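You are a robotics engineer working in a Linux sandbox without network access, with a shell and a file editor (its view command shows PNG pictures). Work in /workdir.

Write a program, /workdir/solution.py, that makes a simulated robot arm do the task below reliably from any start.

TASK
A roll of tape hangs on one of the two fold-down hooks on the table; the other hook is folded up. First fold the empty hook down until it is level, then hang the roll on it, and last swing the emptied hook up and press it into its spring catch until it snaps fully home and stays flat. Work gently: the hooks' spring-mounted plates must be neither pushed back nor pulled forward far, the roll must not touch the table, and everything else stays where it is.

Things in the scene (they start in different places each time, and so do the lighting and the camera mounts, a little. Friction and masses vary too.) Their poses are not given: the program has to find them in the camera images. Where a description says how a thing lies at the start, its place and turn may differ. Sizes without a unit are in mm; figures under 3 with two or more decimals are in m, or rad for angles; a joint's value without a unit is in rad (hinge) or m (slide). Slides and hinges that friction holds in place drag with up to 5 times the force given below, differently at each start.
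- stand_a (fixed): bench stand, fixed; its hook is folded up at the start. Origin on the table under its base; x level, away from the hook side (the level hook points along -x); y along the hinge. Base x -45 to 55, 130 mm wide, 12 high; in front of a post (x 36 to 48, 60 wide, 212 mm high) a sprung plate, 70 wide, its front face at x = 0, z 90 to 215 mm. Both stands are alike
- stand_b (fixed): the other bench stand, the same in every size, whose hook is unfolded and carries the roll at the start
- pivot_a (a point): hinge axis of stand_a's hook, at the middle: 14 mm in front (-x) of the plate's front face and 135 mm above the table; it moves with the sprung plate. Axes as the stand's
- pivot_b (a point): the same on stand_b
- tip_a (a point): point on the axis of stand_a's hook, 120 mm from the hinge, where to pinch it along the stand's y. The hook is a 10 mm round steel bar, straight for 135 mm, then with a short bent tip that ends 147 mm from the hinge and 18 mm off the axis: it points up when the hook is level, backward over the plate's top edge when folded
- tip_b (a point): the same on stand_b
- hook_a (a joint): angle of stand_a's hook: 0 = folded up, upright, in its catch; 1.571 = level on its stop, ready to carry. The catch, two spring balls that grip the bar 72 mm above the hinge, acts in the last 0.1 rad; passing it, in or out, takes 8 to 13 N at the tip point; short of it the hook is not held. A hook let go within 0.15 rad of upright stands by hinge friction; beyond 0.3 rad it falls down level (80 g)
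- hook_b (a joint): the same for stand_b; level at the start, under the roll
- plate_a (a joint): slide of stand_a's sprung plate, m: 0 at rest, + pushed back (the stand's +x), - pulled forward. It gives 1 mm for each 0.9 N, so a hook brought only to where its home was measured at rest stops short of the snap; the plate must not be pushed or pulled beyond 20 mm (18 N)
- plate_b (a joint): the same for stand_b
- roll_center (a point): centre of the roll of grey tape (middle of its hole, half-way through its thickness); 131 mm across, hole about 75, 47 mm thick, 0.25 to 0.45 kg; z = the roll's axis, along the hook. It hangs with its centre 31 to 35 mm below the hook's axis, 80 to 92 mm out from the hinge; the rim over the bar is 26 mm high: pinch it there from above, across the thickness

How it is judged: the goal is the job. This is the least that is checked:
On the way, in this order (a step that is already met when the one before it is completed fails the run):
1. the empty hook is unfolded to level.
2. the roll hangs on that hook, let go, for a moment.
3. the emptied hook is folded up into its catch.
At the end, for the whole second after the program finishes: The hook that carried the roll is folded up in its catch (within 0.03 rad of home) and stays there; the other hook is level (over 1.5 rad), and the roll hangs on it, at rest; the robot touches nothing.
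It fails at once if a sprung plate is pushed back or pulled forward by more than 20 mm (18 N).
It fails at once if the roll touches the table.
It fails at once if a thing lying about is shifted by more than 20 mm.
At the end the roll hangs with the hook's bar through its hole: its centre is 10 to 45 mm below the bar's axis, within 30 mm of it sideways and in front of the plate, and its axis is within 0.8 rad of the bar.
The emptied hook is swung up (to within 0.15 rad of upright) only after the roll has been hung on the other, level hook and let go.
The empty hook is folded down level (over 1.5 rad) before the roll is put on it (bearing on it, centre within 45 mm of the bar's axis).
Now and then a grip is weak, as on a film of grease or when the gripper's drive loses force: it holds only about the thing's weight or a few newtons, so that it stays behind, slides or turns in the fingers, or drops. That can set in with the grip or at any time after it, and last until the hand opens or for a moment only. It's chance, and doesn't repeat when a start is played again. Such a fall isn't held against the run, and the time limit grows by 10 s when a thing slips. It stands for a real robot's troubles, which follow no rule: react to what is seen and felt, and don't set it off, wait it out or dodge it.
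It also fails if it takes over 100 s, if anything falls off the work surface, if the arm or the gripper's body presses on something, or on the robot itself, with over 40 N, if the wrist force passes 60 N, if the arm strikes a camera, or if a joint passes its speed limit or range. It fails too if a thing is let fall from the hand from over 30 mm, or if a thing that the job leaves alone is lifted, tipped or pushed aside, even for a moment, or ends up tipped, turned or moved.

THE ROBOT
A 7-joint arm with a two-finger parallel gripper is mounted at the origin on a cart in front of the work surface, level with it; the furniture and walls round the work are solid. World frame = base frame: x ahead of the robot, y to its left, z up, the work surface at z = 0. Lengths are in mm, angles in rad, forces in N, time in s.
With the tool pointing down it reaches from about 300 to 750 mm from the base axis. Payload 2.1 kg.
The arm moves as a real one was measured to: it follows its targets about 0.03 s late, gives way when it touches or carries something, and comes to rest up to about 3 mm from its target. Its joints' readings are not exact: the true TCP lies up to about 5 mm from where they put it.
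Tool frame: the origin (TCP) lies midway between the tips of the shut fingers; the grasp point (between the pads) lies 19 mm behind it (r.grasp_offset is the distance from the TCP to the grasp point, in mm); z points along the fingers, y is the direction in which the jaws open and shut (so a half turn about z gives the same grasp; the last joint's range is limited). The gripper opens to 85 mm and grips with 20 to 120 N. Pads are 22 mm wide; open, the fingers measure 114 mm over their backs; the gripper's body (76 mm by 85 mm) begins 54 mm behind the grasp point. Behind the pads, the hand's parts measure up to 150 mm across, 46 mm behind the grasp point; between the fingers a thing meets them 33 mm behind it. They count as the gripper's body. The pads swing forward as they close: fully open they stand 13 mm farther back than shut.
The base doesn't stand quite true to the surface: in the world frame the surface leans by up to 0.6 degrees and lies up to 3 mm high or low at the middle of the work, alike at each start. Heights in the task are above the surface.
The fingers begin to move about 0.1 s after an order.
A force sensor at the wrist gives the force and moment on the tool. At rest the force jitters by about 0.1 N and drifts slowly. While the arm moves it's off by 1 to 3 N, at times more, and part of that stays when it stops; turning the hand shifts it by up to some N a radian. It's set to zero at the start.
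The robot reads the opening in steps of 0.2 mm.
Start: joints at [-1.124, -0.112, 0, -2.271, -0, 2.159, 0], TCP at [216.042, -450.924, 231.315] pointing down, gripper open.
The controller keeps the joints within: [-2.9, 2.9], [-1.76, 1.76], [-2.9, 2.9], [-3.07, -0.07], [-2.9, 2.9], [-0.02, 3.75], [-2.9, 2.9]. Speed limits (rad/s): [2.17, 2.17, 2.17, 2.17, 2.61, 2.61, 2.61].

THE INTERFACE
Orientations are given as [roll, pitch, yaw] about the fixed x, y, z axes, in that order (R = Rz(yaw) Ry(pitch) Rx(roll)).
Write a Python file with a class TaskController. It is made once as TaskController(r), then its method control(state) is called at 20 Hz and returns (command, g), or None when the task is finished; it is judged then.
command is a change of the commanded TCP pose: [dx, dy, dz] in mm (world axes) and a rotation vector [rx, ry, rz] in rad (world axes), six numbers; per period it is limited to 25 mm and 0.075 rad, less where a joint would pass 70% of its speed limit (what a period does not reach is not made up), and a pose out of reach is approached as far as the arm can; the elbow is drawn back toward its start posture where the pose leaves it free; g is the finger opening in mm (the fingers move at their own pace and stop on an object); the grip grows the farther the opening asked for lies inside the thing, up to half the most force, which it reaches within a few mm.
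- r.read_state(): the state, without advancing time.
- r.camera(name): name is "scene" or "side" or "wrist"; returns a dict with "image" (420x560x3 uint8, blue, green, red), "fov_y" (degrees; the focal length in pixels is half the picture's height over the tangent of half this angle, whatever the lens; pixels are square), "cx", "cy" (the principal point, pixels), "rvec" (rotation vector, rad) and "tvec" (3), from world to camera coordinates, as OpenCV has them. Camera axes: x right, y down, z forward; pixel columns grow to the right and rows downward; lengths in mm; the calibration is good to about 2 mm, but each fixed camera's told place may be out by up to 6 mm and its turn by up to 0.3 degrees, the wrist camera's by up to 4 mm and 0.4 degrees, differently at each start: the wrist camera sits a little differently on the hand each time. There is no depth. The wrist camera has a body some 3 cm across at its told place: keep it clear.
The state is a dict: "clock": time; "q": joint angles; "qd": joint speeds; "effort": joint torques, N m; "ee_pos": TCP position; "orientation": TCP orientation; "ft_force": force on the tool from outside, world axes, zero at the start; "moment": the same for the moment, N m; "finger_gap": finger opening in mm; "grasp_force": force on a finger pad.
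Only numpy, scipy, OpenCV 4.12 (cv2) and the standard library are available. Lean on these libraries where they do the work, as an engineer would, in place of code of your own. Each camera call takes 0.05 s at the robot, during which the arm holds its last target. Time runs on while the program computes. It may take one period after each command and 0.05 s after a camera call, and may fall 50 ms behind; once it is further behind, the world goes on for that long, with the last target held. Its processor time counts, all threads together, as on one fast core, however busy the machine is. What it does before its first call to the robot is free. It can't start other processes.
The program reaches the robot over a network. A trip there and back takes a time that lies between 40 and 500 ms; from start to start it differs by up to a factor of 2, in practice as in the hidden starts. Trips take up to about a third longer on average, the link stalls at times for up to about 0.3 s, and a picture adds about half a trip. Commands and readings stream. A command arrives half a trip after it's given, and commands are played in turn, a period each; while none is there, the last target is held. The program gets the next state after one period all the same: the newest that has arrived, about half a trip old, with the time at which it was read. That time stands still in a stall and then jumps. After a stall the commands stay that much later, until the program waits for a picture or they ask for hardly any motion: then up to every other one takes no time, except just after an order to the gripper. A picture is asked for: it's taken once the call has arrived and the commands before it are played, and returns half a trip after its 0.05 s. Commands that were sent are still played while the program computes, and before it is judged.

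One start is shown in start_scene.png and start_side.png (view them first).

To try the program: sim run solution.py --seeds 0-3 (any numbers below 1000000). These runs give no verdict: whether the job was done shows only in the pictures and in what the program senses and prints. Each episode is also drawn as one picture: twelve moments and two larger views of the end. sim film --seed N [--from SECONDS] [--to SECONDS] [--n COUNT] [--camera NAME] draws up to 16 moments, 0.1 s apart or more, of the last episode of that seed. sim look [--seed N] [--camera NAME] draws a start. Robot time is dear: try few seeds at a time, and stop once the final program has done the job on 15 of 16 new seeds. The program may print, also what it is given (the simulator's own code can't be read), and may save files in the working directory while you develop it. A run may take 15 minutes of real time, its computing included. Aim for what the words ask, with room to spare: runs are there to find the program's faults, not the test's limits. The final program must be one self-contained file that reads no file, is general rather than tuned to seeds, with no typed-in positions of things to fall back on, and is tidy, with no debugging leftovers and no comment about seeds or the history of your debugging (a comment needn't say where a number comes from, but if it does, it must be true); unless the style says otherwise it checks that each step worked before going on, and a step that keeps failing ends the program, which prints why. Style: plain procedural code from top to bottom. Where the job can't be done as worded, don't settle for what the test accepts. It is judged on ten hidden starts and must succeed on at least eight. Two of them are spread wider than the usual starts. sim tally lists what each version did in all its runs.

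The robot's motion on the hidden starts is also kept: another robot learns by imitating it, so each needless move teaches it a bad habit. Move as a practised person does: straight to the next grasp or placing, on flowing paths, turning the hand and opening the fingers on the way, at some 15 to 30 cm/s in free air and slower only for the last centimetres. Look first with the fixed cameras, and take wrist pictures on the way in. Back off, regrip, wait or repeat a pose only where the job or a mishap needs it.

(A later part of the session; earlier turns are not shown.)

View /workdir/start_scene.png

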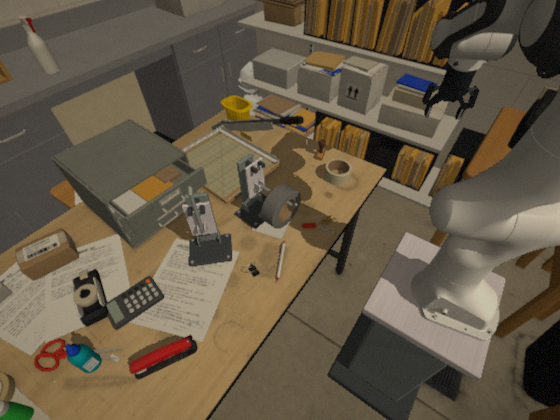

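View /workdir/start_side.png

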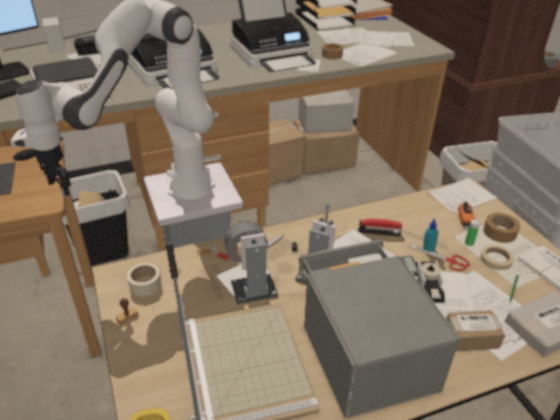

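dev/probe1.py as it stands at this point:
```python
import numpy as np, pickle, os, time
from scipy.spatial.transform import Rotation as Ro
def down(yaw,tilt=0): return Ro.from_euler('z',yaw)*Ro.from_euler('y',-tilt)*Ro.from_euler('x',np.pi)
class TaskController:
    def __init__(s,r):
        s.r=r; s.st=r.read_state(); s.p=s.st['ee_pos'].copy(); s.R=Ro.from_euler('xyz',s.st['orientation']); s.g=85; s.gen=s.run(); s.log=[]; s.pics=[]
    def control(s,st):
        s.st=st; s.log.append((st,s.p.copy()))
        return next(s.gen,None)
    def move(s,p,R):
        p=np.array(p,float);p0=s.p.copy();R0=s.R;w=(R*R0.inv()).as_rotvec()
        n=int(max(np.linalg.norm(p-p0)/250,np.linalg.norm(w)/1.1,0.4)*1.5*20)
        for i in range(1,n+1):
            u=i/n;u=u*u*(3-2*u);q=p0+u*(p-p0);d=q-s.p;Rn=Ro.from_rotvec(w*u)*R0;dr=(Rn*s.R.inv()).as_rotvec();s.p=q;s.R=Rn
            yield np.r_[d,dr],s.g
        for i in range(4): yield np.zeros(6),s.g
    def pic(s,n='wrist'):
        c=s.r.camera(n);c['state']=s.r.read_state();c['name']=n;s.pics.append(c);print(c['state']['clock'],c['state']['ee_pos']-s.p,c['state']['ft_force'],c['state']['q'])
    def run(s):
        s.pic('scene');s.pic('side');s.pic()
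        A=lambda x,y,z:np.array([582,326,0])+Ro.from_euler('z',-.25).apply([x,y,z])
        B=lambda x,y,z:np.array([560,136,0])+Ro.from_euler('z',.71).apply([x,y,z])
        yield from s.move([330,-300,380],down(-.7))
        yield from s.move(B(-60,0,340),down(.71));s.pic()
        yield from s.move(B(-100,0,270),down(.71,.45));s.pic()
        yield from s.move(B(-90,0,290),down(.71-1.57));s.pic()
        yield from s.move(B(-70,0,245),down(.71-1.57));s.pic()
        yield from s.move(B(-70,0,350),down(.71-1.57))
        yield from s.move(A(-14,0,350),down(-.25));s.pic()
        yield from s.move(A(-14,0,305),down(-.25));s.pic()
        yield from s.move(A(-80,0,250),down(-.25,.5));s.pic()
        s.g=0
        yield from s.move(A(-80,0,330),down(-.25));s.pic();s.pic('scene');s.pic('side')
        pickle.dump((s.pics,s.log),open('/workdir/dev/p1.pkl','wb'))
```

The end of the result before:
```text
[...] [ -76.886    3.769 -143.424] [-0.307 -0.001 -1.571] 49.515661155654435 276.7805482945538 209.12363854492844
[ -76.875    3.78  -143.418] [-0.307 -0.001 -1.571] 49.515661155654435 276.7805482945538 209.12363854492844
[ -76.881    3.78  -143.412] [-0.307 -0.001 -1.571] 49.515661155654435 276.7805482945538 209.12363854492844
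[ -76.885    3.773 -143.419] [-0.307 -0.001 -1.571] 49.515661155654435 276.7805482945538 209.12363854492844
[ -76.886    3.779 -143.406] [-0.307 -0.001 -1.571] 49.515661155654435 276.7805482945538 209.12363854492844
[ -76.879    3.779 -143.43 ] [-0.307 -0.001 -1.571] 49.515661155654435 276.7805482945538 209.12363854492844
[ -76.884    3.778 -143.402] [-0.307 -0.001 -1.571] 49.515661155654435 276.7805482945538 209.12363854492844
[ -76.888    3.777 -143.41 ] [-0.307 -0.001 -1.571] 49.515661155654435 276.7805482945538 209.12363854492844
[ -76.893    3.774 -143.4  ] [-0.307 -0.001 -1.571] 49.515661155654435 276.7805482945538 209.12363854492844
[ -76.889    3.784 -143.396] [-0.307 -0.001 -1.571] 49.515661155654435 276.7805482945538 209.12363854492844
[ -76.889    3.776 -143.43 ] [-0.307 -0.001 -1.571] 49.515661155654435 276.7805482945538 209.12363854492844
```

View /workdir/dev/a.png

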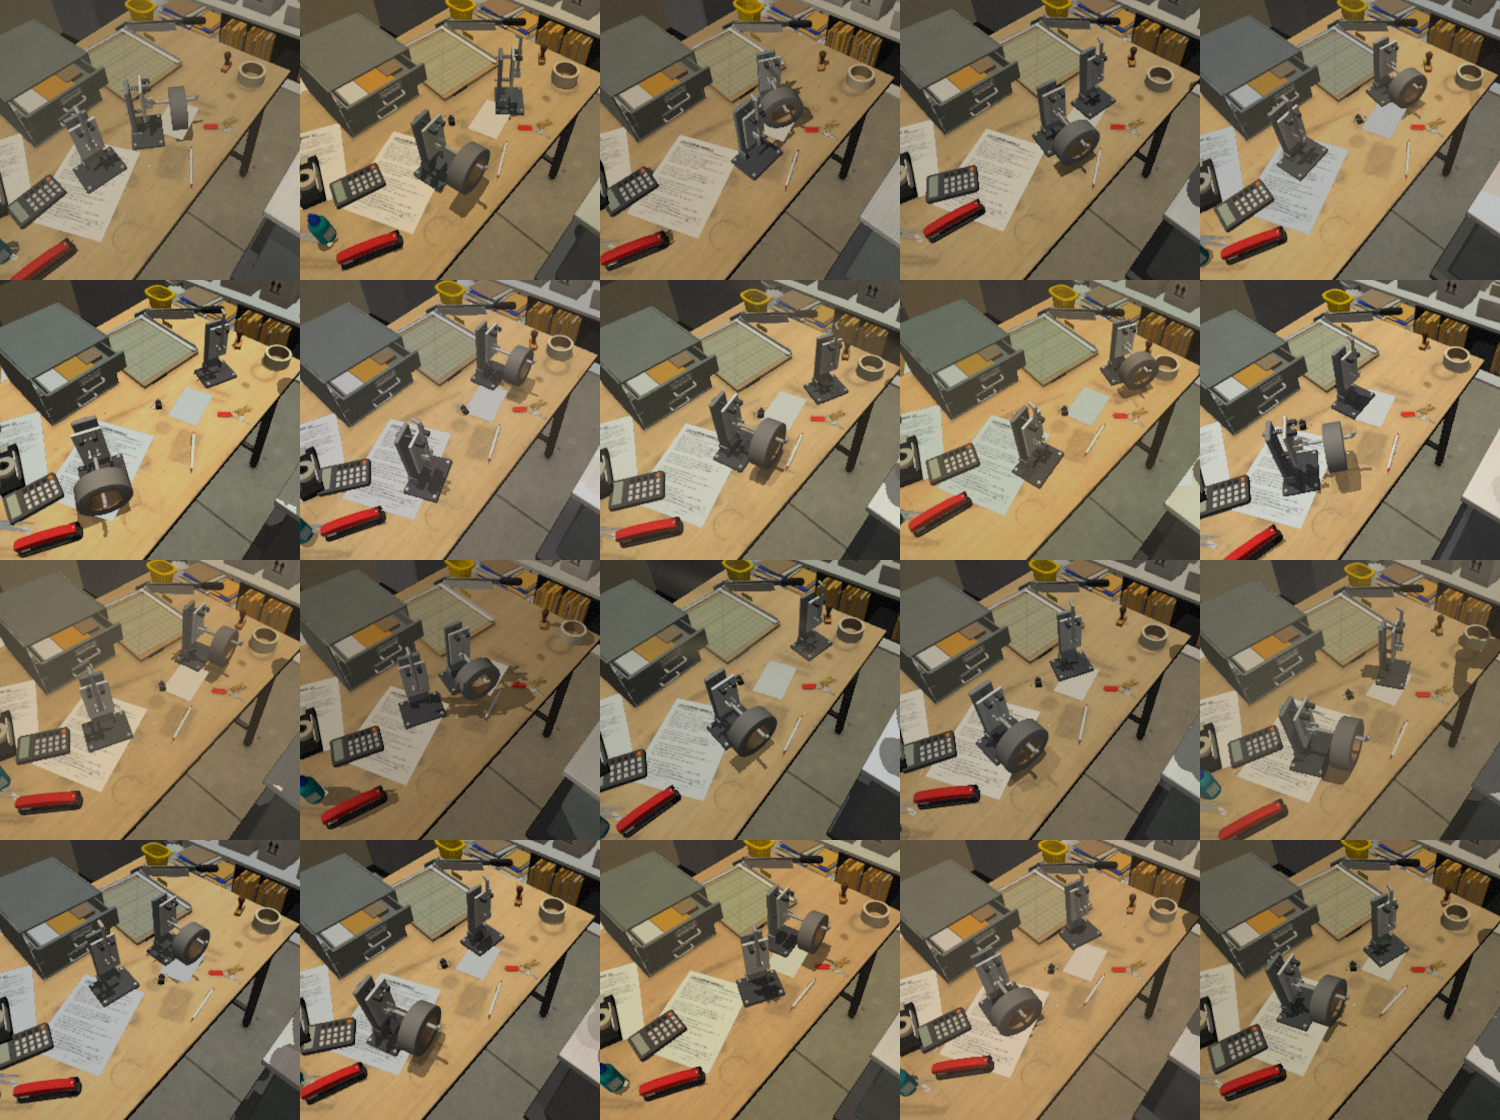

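```bash
cd /workdir; cat > dev/fing.py <<'E'
import pickle,cv2,numpy as np
D=[pickle.load(open(f'dev/st/s{i}.pkl','rb')) for i in range(20)]
from scipy.spatial.transform import Rotation as Ro
out=[]
for d in D[:6]:
    c=d['wrist'];st=d['state'];Rt=Ro.from_euler('xyz',st['orientation']).as_matrix();f=210/np.tan(np.radians(c['fov_y'])/2)
    im=cv2.resize((255*(c['image'][270:]/255.)**.6).astype(np.uint8),None,fx=3,fy=3,interpolation=cv2.INTER_CUBIC)
    for s in (-1,1):
      for x in (-11,11):
        for y in (42.6,50.1):
          for z in (-13,-50.5):
            P=st['ee_pos']+Rt@[x,s*y,z];p=cv2.Rodrigues(c['rvec'])[0]@P+c['tvec'];u=p[:2]/p[2]*f+[c['cx'],c['cy']-270]
            cv2.circle(im,tuple(((u+.5)*3).astype(int)),3,(0,0,255),-1)
    out.append(im)
cv2.imwrite('dev/a.png',np.vstack(out[:4]))
E
python3 dev/fing.py
```

View /workdir/dev/a.png

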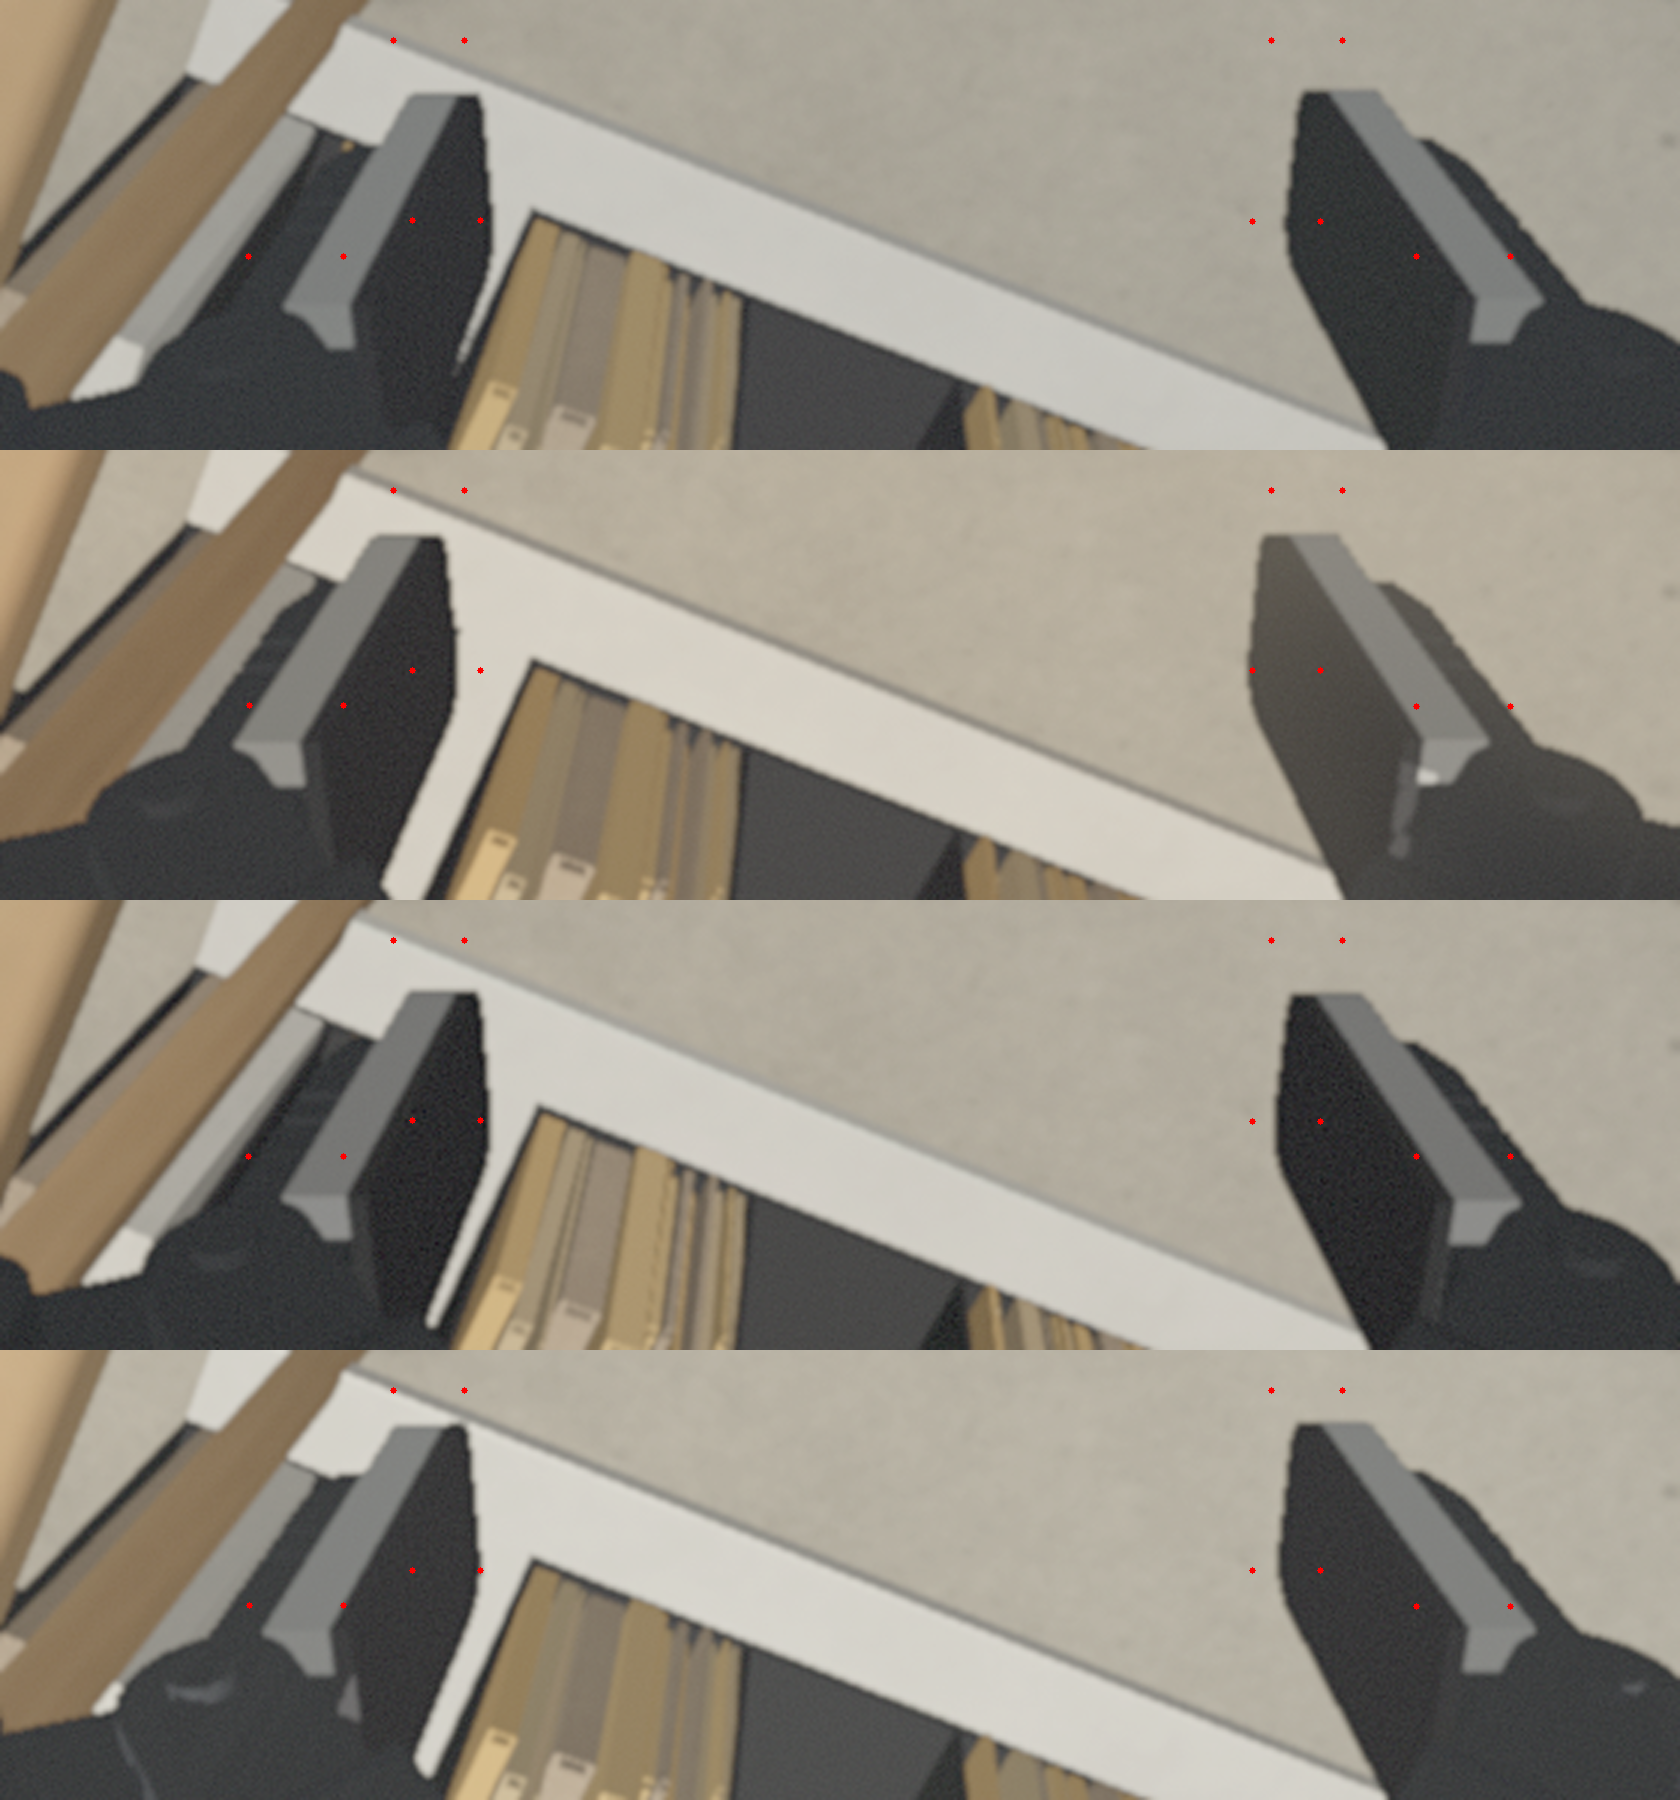

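```bash
cd /workdir; cat > dev/vis.py <<'E'
import cv2
import numpy as np
from scipy.ndimage import maximum_filter
from scipy.spatial.transform import Rotation

# ---------------------------------------------------------------- the things
# Stand frame: x away from the hook, y along the hinge, z up. Lengths in mm.
PIVOT = np.array([-14.0, 0.0, 135.0])
LEVEL = np.pi / 2
BAR_R, BAR_LEN, TIP_ARM = 5.0, 135.0, 120.0
ROLL_R, HOLE_R, ROLL_W = 65.5, 37.5, 47.0
BASE = ((-45, -65, 0), (55, 65, 12))
POST = ((36, -30, 12), (48, 30, 212))
PLATE = ((0, -35, 90), (6, 35, 215))
CATCH = [((-26, -22, 201), (0, -12, 213)), ((-26, 12, 201), (0, 22, 213))]

# A stand's state is a vector: its place and turn, its hook's angle, and the roll's centre and turn in its frame.
X, Y, Z, YAW, HOOK, RX, RY, RZ, RYAW = range(9)


def rot_z(a):
    return np.array([[np.cos(a), -np.sin(a), 0], [np.sin(a), np.cos(a), 0], [0, 0, 1]])


def rot_y(a):
    return np.array([[np.cos(a), 0, np.sin(a)], [0, 1, 0], [-np.sin(a), 0, np.cos(a)]])


def to_world(stand, p):
    return stand[:3] + np.asarray(p, float) @ rot_z(stand[YAW]).T


def to_stand(stand, p):
    return (p - stand[:3]) @ rot_z(stand[YAW])


def new_stand(x, y, yaw, hook):
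    return np.array([x, y, 0, yaw, hook, PIVOT[0] - 86, 0, PIVOT[2] - 33, 0])


# -------------------------------------------------------------------- vision
def picture(r, name, mount_error=np.zeros(3)):
    """A camera's pose and its picture's colour gradients. mount_error is in camera axes."""
    shot = r.camera(name)
    image = shot["image"]
    rot = cv2.Rodrigues(np.asarray(shot["rvec"], float))[0]
    tone = cv2.GaussianBlur(np.log(image.astype(np.float32) + 12), (0, 0), 0.7)
    return {"name": name, "image": image, "R": rot, "eye": rot.T @ (mount_error - shot["tvec"]),
            "f": image.shape[0] / 2 / np.tan(np.radians(shot["fov_y"]) / 2),
            "c": np.array([shot["cx"], shot["cy"]]),
            "gx": cv2.Sobel(tone, cv2.CV_32F, 1, 0, scale=0.125),
            "gy": cv2.Sobel(tone, cv2.CV_32F, 0, 1, scale=0.125)}


def project(view, points):
    p = (points - view["eye"]) @ view["R"].T
    return p[..., :2] / np.maximum(p[..., 2:], 1) * view["f"] + view["c"]


def sample(image, pixels):
    return cv2.remap(image, pixels.astype(np.float32), None, cv2.INTER_LINEAR)


def edge_strength(view, pixels, normals):
    """How clear an edge across the given normals is at the pixels, from 0 to 1."""
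    gx, gy = sample(view["gx"], pixels), sample(view["gy"], pixels)
    nx, ny = normals[..., :1].astype(np.float32), normals[..., 1:].astype(np.float32)
    across = np.linalg.norm(gx * nx + gy * ny, axis=-1)
    along = np.linalg.norm(gx * ny - gy * nx, axis=-1)
    strength = np.maximum(across - 1.5 * along, 0)
    return strength / (strength + 0.08)


def line(a, b, step):
    """Points along a straight edge, each with the edge's direction."""
    a, b = np.asarray(a, float), np.asarray(b, float)
    length = np.linalg.norm(b - a)
    count = max(int(length / step), 1)
    points = a + np.outer((np.arange(count) + 0.5) / count, b - a)
    return np.hstack([points, np.tile((b - a) / length, (count, 1))])


def box_edges(box, eye, step):
    """The edges of the faces of a box that are turned to the eye."""
    box = np.array(box, float)
    facing = np.array([eye < box[0], eye > box[1]])
    edges = []
    for i, j, k in ((0, 1, 2), (1, 2, 0), (2, 0, 1)):
        for sj, sk in ((0, 0), (0, 1), (1, 0), (1, 1)):
            if facing[sj, j] or facing[sk, k]:
                ends = box.copy()
                ends[:, j], ends[:, k] = box[sj, j], box[sk, k]
                edges.append(line(*ends, step))
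    return np.vstack(edges)


def rod_edges(a, b, radius, eye, step):
    """The two outlines of a cylinder's side."""
    a, b = np.asarray(a, float), np.asarray(b, float)
    axis = (b - a) / np.linalg.norm(b - a)
    out = eye - a - (eye - a) @ axis * axis
    lean = min(radius / np.linalg.norm(out), 1)
    out /= np.linalg.norm(out)
    offsets = [radius * (lean * out + s * np.sqrt(1 - lean ** 2) * np.cross(axis, out)) for s in (-1, 1)]
    return np.vstack([line(a + o, b + o, step) for o in offsets])


def ring(x, radius, step):
    t = np.arange(0, 2 * np.pi, step / radius)
    return np.column_stack([np.full_like(t, x), radius * np.cos(t), radius * np.sin(t), 0 * t, -np.sin(t), np.cos(t)])


def behind_box(box, eye, points):
    with np.errstate(divide="ignore", invalid="ignore"):
        t = (np.array(box)[:, None] + [[[0.3]], [[-0.3]]] - points) / (eye - points)
    return np.maximum(t.min(0).max(1), 0) < t.max(0).min(1)


def behind_roll(eye, points):
    d = eye - points
    a, b = (d[:, 1:] ** 2).sum(1), (d[:, 1:] * points[:, 1:]).sum(1)
    root = np.sqrt(np.maximum(b ** 2 - a * ((points[:, 1:] ** 2).sum(1) - (ROLL_R - 0.3) ** 2), 0))
    faces = (np.array([[-1], [1]]) * (ROLL_W / 2 - 0.3) - points[:, 0]) / (d[:, 0] + 1e-9)
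    enter = np.maximum(np.maximum((-b - root) / a, faces.min(0)), 0)
    return enter < np.minimum((-b + root) / a, faces.max(0))


def stand_frames(stand):
    """World poses (turn, origin) of a stand's body, hook and roll."""
    turn = rot_z(stand[YAW])
    return [(turn, stand[:3]), (turn @ rot_y(-stand[HOOK]), stand[:3] + turn @ PIVOT),
            (turn @ rot_z(stand[RYAW]), stand[:3] + turn @ stand[RX:RYAW])]


def stand_edges(stand, view, with_roll):
    """The edge points of body, hook and roll that a camera can see, each set in its part's frame."""
    step = 5.0 if view["name"] == "wrist" else 8.0
    frames = stand_frames(stand)
    eyes = [(view["eye"] - origin) @ turn for turn, origin in frames]
    boxes = [BASE, POST, PLATE] + CATCH
    body = np.vstack([box_edges(box, eyes[0], step) for box in boxes])
    hook = rod_edges((0, 0, 15), (0, 0, BAR_LEN), BAR_R, eyes[1], step)
    parts = [body, hook]
    if with_roll:
        half = np.copysign(ROLL_W / 2, eyes[2][0])
        parts.append(np.vstack([ring(half, ROLL_R, step), ring(-half, ROLL_R, step), ring(half, HOLE_R, step),
                                rod_edges((-half, 0, 0), (half, 0, 0), ROLL_R, eyes[2], step)]))
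    seen = []
    for edges, (turn, origin) in zip(parts, frames):
        world = edges[:, :3] @ turn.T + origin
        local = [(world - o) @ t for t, o in frames]
        hidden = np.any([behind_box(box, eyes[0], local[0]) for box in boxes], axis=0)
        if with_roll:
            hidden |= behind_roll(eyes[2], local[2])
        u, v = project(view, world).T
        hidden |= (u < 4) | (u > 555) | (v < 4) | (v > 415)
        if "fingers" in view:
            hidden |= view["fingers"][v.clip(0, 419).astype(int), u.clip(0, 559).astype(int)]
        seen.append(edges[~hidden])
    return seen


def edge_pixels(view, frames, parts):
    """Where edge points lie in a picture, and their normals there."""
    points = np.vstack([e[:, :3] @ turn.T + origin for e, (turn, origin) in zip(parts, frames)])
    along = np.vstack([e[:, 3:] @ turn.T for e, (turn, _) in zip(parts, frames)])
    pixels = project(view, points)
    tangent = project(view, points + along) - pixels
    return pixels, tangent[:, ::-1] * [1, -1] / (np.linalg.norm(tangent, axis=1, keepdims=True) + 1e-9)


def fit_edges(views, frames_of, parts, start, prior, spread, blurs):
    """Moves a model's state so that its edges fall on the pictures' edges.

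    spread is how far each figure is expected to lie from the prior (0 holds it); blurs is the
    shrinking search width in pixels. Returns the state and the edge strength at each view's points."""
    state, free = start.copy(), np.flatnonzero(spread)
    for blur in blurs:
        offsets = np.linspace(-3, 3, 2 * int(max(6, 3 * blur)) + 1) * blur
        frames = frames_of(state)
        nudged = [frames_of(state + np.eye(len(state))[i] * spread[i] * 1e-3) for i in free]
        rows, misses = [np.eye(len(free))], [(prior - state)[free] / spread[free]]
        for view, edges in zip(views, parts):
            pixels, normals = edge_pixels(view, frames, edges)
            jacobian = np.stack([((edge_pixels(view, f, edges)[0] - pixels) * normals).sum(1) for f in nudged], 1) * 1e3
            strength = edge_strength(view, pixels[:, None] + normals[:, None] * offsets[:, None], normals[:, None])
            pull = strength ** 4 * np.exp(-0.5 * (offsets / blur) ** 2)
            total = pull.sum(1) + 1e-9
            weight = np.sqrt(total / (total + 0.1)) / (2 * blur)
            rows.append(jacobian * weight[:, None])
            misses.append(pull @ offsets / total * weight)
        state[free] += 1.5 * np.linalg.lstsq(np.vstack(rows), np.concatenate(misses), rcond=None)[0] * spread[free]
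    return state


def edge_support(view, frames, parts, slack=1.0):
    """For each part, the edge strength within slack pixels of each of its points."""
    pixels, normals = edge_pixels(view, frames, parts)
    near = pixels[:, None] + normals[:, None] * np.array([[-slack], [0], [slack]])
    return np.split(edge_strength(view, near, normals[:, None]).max(1), np.cumsum([len(e) for e in parts])[:-1])
E
cat > dev/util.py <<'E'
import pickle,cv2,numpy as np
np.set_printoptions(precision=3,suppress=True,linewidth=170)
class Fake:
    def __init__(s,d): s.d=d
    def camera(s,n): return s.d[n] if n in s.d else s.d
def draw(V,view,items,k=2,crop=None):
    im=cv2.resize(view['image'],None,fx=k,fy=k,interpolation=cv2.INTER_CUBIC)
    for frames,parts in items:
        px,_=V.edge_pixels(view,frames,parts)
        for p in px: cv2.circle(im,tuple(((p+.5)*k*16-8).astype(int)),16,(0,0,255),-1,cv2.LINE_AA,4)
    if crop: im=im[crop[1]*k:crop[3]*k,crop[0]*k:crop[2]*k]
    return im
def grid(I,n):
    I=list(I)
    while len(I)%n: I.append(0*I[0])
    return np.vstack([np.hstack(I[k:k+n]) for k in range(0,len(I),n)])
E
cat > dev/t1.py <<'E'
import sys,time;sys.path.insert(0,'dev')
import vis as V
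from util import *
P,L=pickle.load(open('dev/p1.pkl','rb'))
I=[]
for me in (np.zeros(3),np.array([2.8,5.,-1])*-1):
  I=[]
  for i,p in enumerate(P[3:11]):
    v=V.picture(Fake(p),'wrist',me);roll=i<4
    m=np.zeros((420,560),bool);m[290:,:175]=1;m[290:,420:]=1
    if i==7:m[270:]=1
    v['fingers']=m
    s=V.new_stand(560,136,.71,V.LEVEL) if roll else V.new_stand(582,326,-.25,0)
    sp=np.array([10,10,6,.1,0.02]+([6,4,3,.1] if roll else [0]*4))
    s0=s.copy();t=time.time()
    for bl in ([8,8,6,6,4,4],[3,2,2,1.5,1.5,1,1,1]):
        e=V.stand_edges(s,v,roll);s=V.fit_edges([v],V.stand_frames,[e],s,s0,sp,bl)
    print(s,[round(x.mean(),2) for x in V.edge_support(v,V.stand_frames(s),e)],time.time()-t)
    I.append(draw(V,v,[(V.stand_frames(s),e)],crop=(80,0,560,400)))
  print()
cv2.imwrite('dev/a.png',grid(I[:4],2));cv2.imwrite('dev/b.png',grid(I[4:],2))
E
OMP_NUM_THREADS=1 python3 dev/t1.py
```

View /workdir/dev/a.png

```text
[ 571.046  145.215   -2.117    0.779    1.571 -100.885    0.903  103.295   -0.011] [np.float32(0.56), np.float32(0.6), np.float32(0.52)] 0.04643726348876953
[570.525 145.133   3.205   0.777   1.57  -99.271   0.515 100.901  -0.009] [np.float32(0.58), np.float32(0.7), np.float32(0.59)] 0.0409083366394043
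[571.088 139.145   1.139   0.778   1.565 -98.322   0.631 100.562  -0.007] [np.float32(0.58), np.float32(0.64), np.float32(0.67)] 0.0474700927734375
[571.044 138.726   3.171   0.776   1.566 -97.783   0.646  99.924  -0.004] [np.float32(0.55), np.float32(0.61), np.float32(0.66)] 0.04682660102844238
[ 591.372  330.672    0.038   -0.243   -0.    -100.       0.     102.       0.   ] [np.float32(0.62), np.float32(0.42)] 0.025383710861206055
[ 591.547  331.068    0.976   -0.245   -0.004 -100.       0.     102.       0.   ] [np.float32(0.61), np.float32(0.49)] 0.02477860450744629
[ 593.059  330.554    5.427   -0.245    0.006 -100.       0.     102.       0.   ] [np.float32(0.59), np.float32(0.5)] 0.026920795440673828
[ 592.341  331.518   -0.229   -0.236    0.    -100.       0.     102.       0.   ] [np.float32(0.73), np.float32(nan)] 0.01698160171508789

[ 569.245  139.981   -4.12     0.779    1.571 -100.577    0.916  102.924   -0.01 ] [np.float32(0.57), np.float32(0.66), np.float32(0.52)] 0.04141950607299805
[570.095 141.052  -0.913   0.777   1.57  -99.215   0.512 100.859  -0.009] [np.float32(0.58), np.float32(0.7), np.float32(0.59)] 0.03798174858093262
[566.042 140.687  -1.287   0.778   1.566 -98.306   0.629 100.522  -0.007] [np.float32(0.58), np.float32(0.64), np.float32(0.67)] 0.04395413398742676
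[566.    140.275   0.766   0.776   1.567 -97.774   0.647  99.873  -0.004] [np.float32(0.55), np.float32(0.61), np.float32(0.66)] 0.046678781509399414
[ 586.338  329.073   -2.333   -0.243   -0.    -100.       0.     102.       0.   ] [np.float32(0.62), np.float32(0.42)] 0.02716970443725586
[ 586.517  329.46    -1.424   -0.245   -0.004 -100.       0.     102.       0.   ] [np.float32(0.61), np.float32(0.49)] 0.02662968635559082
[ 589.701  328.53     1.139   -0.245    0.006 -100.       0.     102.       0.   ] [np.float32(0.59), np.float32(0.5)] 0.02723240852355957
[ 587.213  329.909   -2.179   -0.236    0.    -100.       0.     102.       0.   ] [np.float32(0.73), np.float32(nan)] 0.01675558090209961

/workdir/dev/t1.py:18: RuntimeWarning: Mean of empty slice.
  print(s,[round(x.mean(),2) for x in V.edge_support(v,V.stand_frames(s),e)],time.time()-t)
numpy/_core/_methods.py:144: RuntimeWarning: invalid value encountered in divide
  ret = ret.dtype.type(ret / rcount)
```

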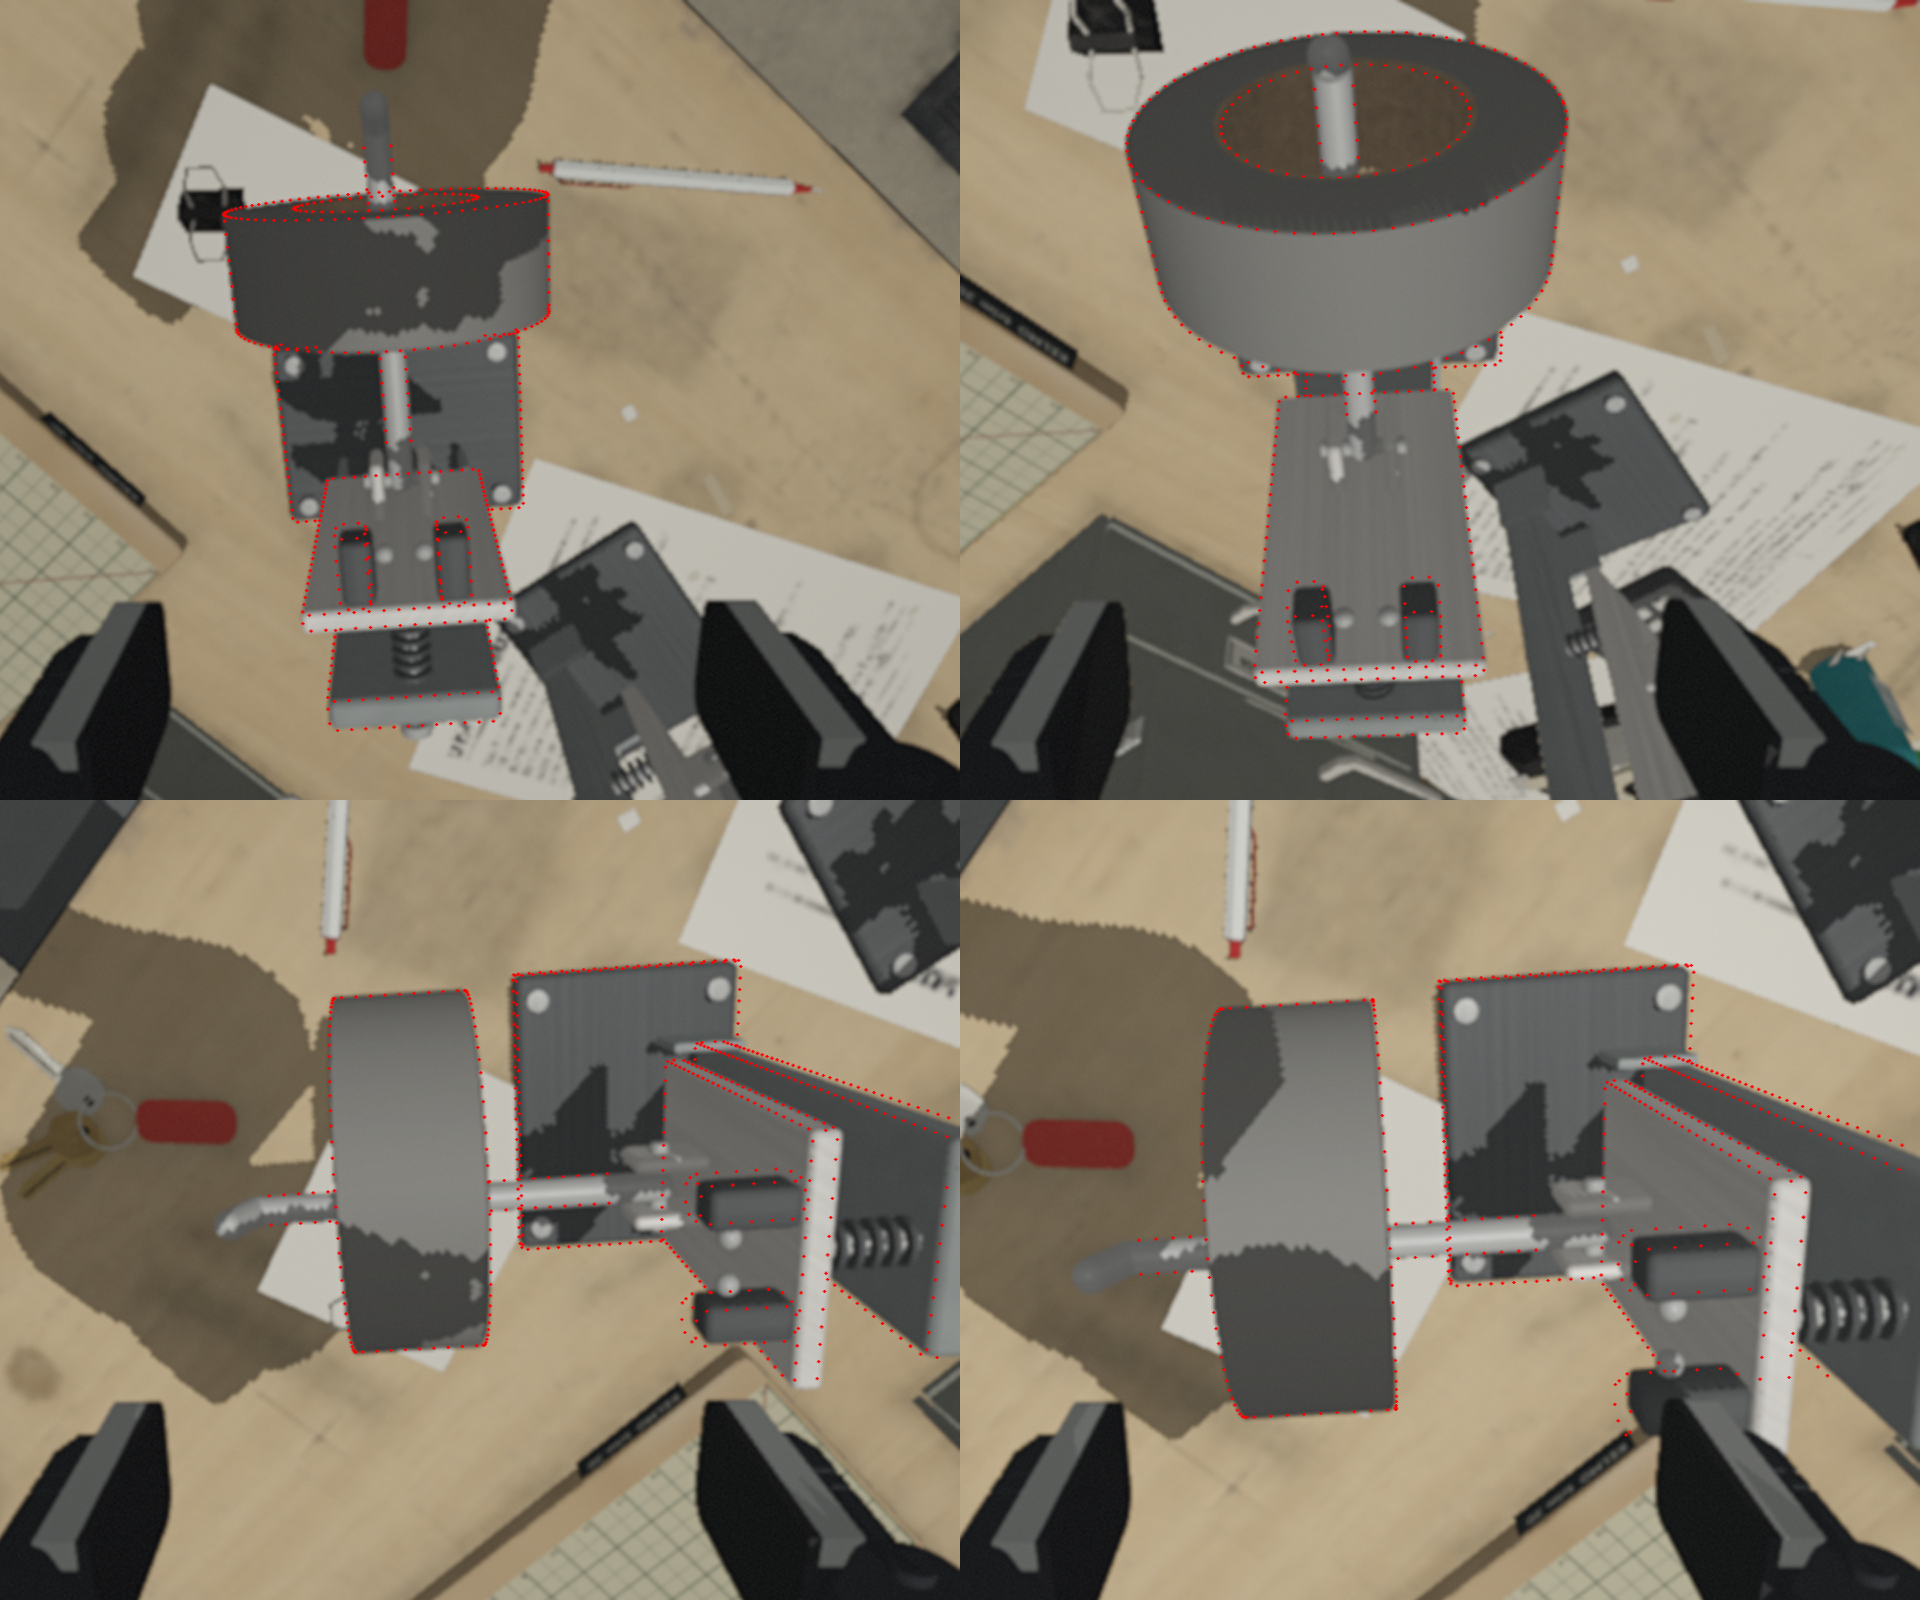

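```bash
cd /workdir; cat > dev/t2.py <<'E'
import sys,time;sys.path.insert(0,'dev')
import vis as V
from util import *
# straightness of long edges -> radial distortion
from scipy.optimize import least_squares
from scipy.ndimage import map_coordinates
def trace(im,a,b,w=5):
    g=cv2.GaussianBlur(im.astype(np.float32).mean(2),(0,0),.8);a=np.array(a,float);b=np.array(b,float)
    t=(b-a)/np.linalg.norm(b-a);n=np.array([t[1],-t[0]]);o=np.arange(-w,w,.1);out=[];G=[]
    for s in np.linspace(0,1,60):
        p=a+s*(b-a)+o[:,None]*n;G.append(np.gradient(map_coordinates(g,p[:,::-1].T,order=3)))
    G=np.array(G);sg=np.sign(G.flat[np.abs(G).argmax()])
    return np.array([a+s*(b-a)+o[(sg*g).argmax()]*n for s,g in zip(np.linspace(0,1,60),G)])
d=pickle.load(open('dev/st/s0.pkl','rb'));P,L=pickle.load(open('dev/p1.pkl','rb'))
for c,a,b in [(d['scene'],(385,178),(207,415)),(d['scene'],(5,122),(235,23)),(d['side'],(5,112),(455,56)),(d['side'],(104,280),(123,415)),(d['wrist'],(505,5),(422,160)),(d['wrist'],(420,178),(555,240)),(P[7],(175,138),(380,3)),(P[7],(412,3),(485,130))]:
    p=trace(c['image'],a,b);f=210/np.tan(np.radians(c['fov_y'])/2);x=(p-[c['cx'],c['cy']])/f
    def res(q):
        y=x*(1-q[0]*(x**2).sum(1))[:,None];return (y@[np.cos(q[1]),np.sin(q[1])]-q[2])*f
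    th=np.arctan2(b[1]-a[1],b[0]-a[0])+np.pi/2
    r=least_squares(res,[0,th,x[0]@[np.cos(th),np.sin(th)]],loss='cauchy',f_scale=.3);print(c['fov_y'],r.x,np.median(abs(r.fun)),np.sqrt(np.linalg.inv(r.jac.T@r.jac)[0,0])*.3)
E
python3 dev/t2.py
cat > dev/t3.py <<'E'
import sys,time;sys.path.insert(0,'dev')
import vis as V
from util import *
from scipy.optimize import minimize
P,L=pickle.load(open('dev/p1.pkl','rb'))
K=[0]
def project(view, points):
    p = (points - view["eye"]) @ view["R"].T
    x=p[..., :2] / np.maximum(p[..., 2:], 1)
    return x*(1+K[0]*np.minimum((x**2).sum(-1,keepdims=True),1)) * view["f"] + view["c"]
V.project=project
VW=[]
for i,p in enumerate(P[3:11]):
    v=V.picture(Fake(p),'wrist',-np.array([2.8,5.,-1]))
    m=np.zeros((420,560),bool);m[290:,:175]=1;m[290:,420:]=1
    if i==7:m[270:]=1
    v['fingers']=m;VW.append(v)
def run(show=False):
  tot=0
  for i,v in enumerate(VW):
    roll=i<4
    s=V.new_stand(567,140,.778,V.LEVEL) if roll else V.new_stand(587,329,-.245,0)
    sp=np.array([10,10,6,.1,0.02]+([6,4,3,.1] if roll else [0]*4));s0=s.copy()
    for bl in ([6,4,4],[3,2,2,1.5,1.5,1,1,1,1,1]):
        e=V.stand_edges(s,v,roll);s=V.fit_edges([v],V.stand_frames,[e],s,s0,sp,bl)
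    q=np.concatenate(V.edge_support(v,V.stand_frames(s),e,0)).mean();tot+=q
    if show: print(s,q)
  return tot/8
for sh in (0,.4,.8):
  f=lambda b:(tuple(np.array(b[0])+sh),tuple(np.array(b[1])-sh))
  V.BASE=f(((-45, -65, 0), (55, 65, 12)));V.POST=f(((36, -30, 12), (48, 30, 212)));V.PLATE=f(((0, -35, 90), (6, 35, 215)));V.CATCH=[f(((-24, -22, 201), (0, -12, 213))),f(((-24, 12, 201), (0, 22, 213)))]
  for k in (0.03,0,-.03,-.06,-.09,-.12):
    K[0]=k;print(sh,k,run(k in(0,-.06) and sh==.4))
E
OMP_NUM_THREADS=1 python3 dev/t3.py
```

```text
68.64300075637881 [ 0.015  3.788 -0.204] 0.03977590495650481 0.009235994651402695
68.64300075637881 [-0.04   1.188 -0.638] 0.24892489012589766 0.007227939291484713
42.72884958745698 [-0.242  1.473 -0.262] 1.7819852684095103 0.019325316187776737
42.72884958745698 [-0.017  2.982  0.325] 0.13480966072256104 0.0738215946885037
49.515661155654435 [ 0.172  3.606 -0.222] 0.06020788228866928 0.024815288580145044
49.515661155654435 [ 0.017  2.016 -0.201] 0.05019828731412165 0.05295601468927608
49.515661155654435 [-1.06   0.941 -0.281] 0.5195959609859273 0.049079616398089075
49.515661155654435 [-0.02   2.612 -0.489] 0.046282249097943096 0.02353329113495344
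0 0.03 0.54792804
0 0 0.54941183
0 -0.03 0.5499285
0 -0.06 0.54971135
0 -0.09 0.5482839
0 -0.12 0.5453621
0.4 0.03 0.54733765
[567.834 138.792  -1.073   0.78    1.571 -98.85    0.887 100.946  -0.012] 0.51714855
[568.707 139.682   0.533   0.777   1.571 -97.324   0.542  99.521  -0.009] 0.535552
[565.278 140.592   0.145   0.777   1.563 -97.701   0.157  99.451  -0.006] 0.55874884
[565.108 140.353   2.74    0.774   1.564 -97.167  -0.136  98.196  -0.002] 0.53444606
[ 585.623  329.144    0.181   -0.241    0.    -100.       0.     102.       0.   ] 0.5400848
[ 585.756  329.567    0.897   -0.244   -0.004 -100.       0.     102.       0.   ] 0.5385331
[ 588.214  328.831    2.113   -0.243    0.006 -100.       0.     102.       0.   ] 0.50769866
[ 586.172  330.153    0.26    -0.235    0.    -100.       0.     102.       0.   ] 0.65607494
0.4 0 0.5485359
0.4 -0.03 0.54910874
[567.525 138.523   0.222   0.78    1.571 -98.919   0.898 101.221  -0.011] 0.51785964
[567.934 138.987   1.696   0.777   1.571 -98.181   0.62  100.391  -0.009] 0.5318729
[564.222 141.335   4.101   0.781   1.569 -97.469  -0.212  97.001  -0.01 ] 0.563115
[564.519 140.899   3.794   0.78    1.569 -97.112  -0.023  98.031  -0.008] 0.53240526
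[ 585.338  329.214    0.956   -0.241   -0.001 -100.       0.     102.       0.   ] 0.53872395
[ 585.489  329.636    1.79    -0.244   -0.006 -100.       0.     102.       0.   ] 0.53720427
[ 586.827  329.16     3.391   -0.243    0.006 -100.       0.     102.       0.   ] 0.51654005
[ 586.04   330.216    0.734   -0.235    0.    -100.       0.     102.       0.   ] 0.65771604
0.4 -0.06 0.54942966
0.4 -0.09 0.54854643
0.4 -0.12 0.5464484
0.8 0.03 0.54057926
0.8 0 0.5428742
0.8 -0.03 0.54433095
0.8 -0.06 0.5450989
0.8 -0.09 0.544593
0.8 -0.12 0.5419767
```

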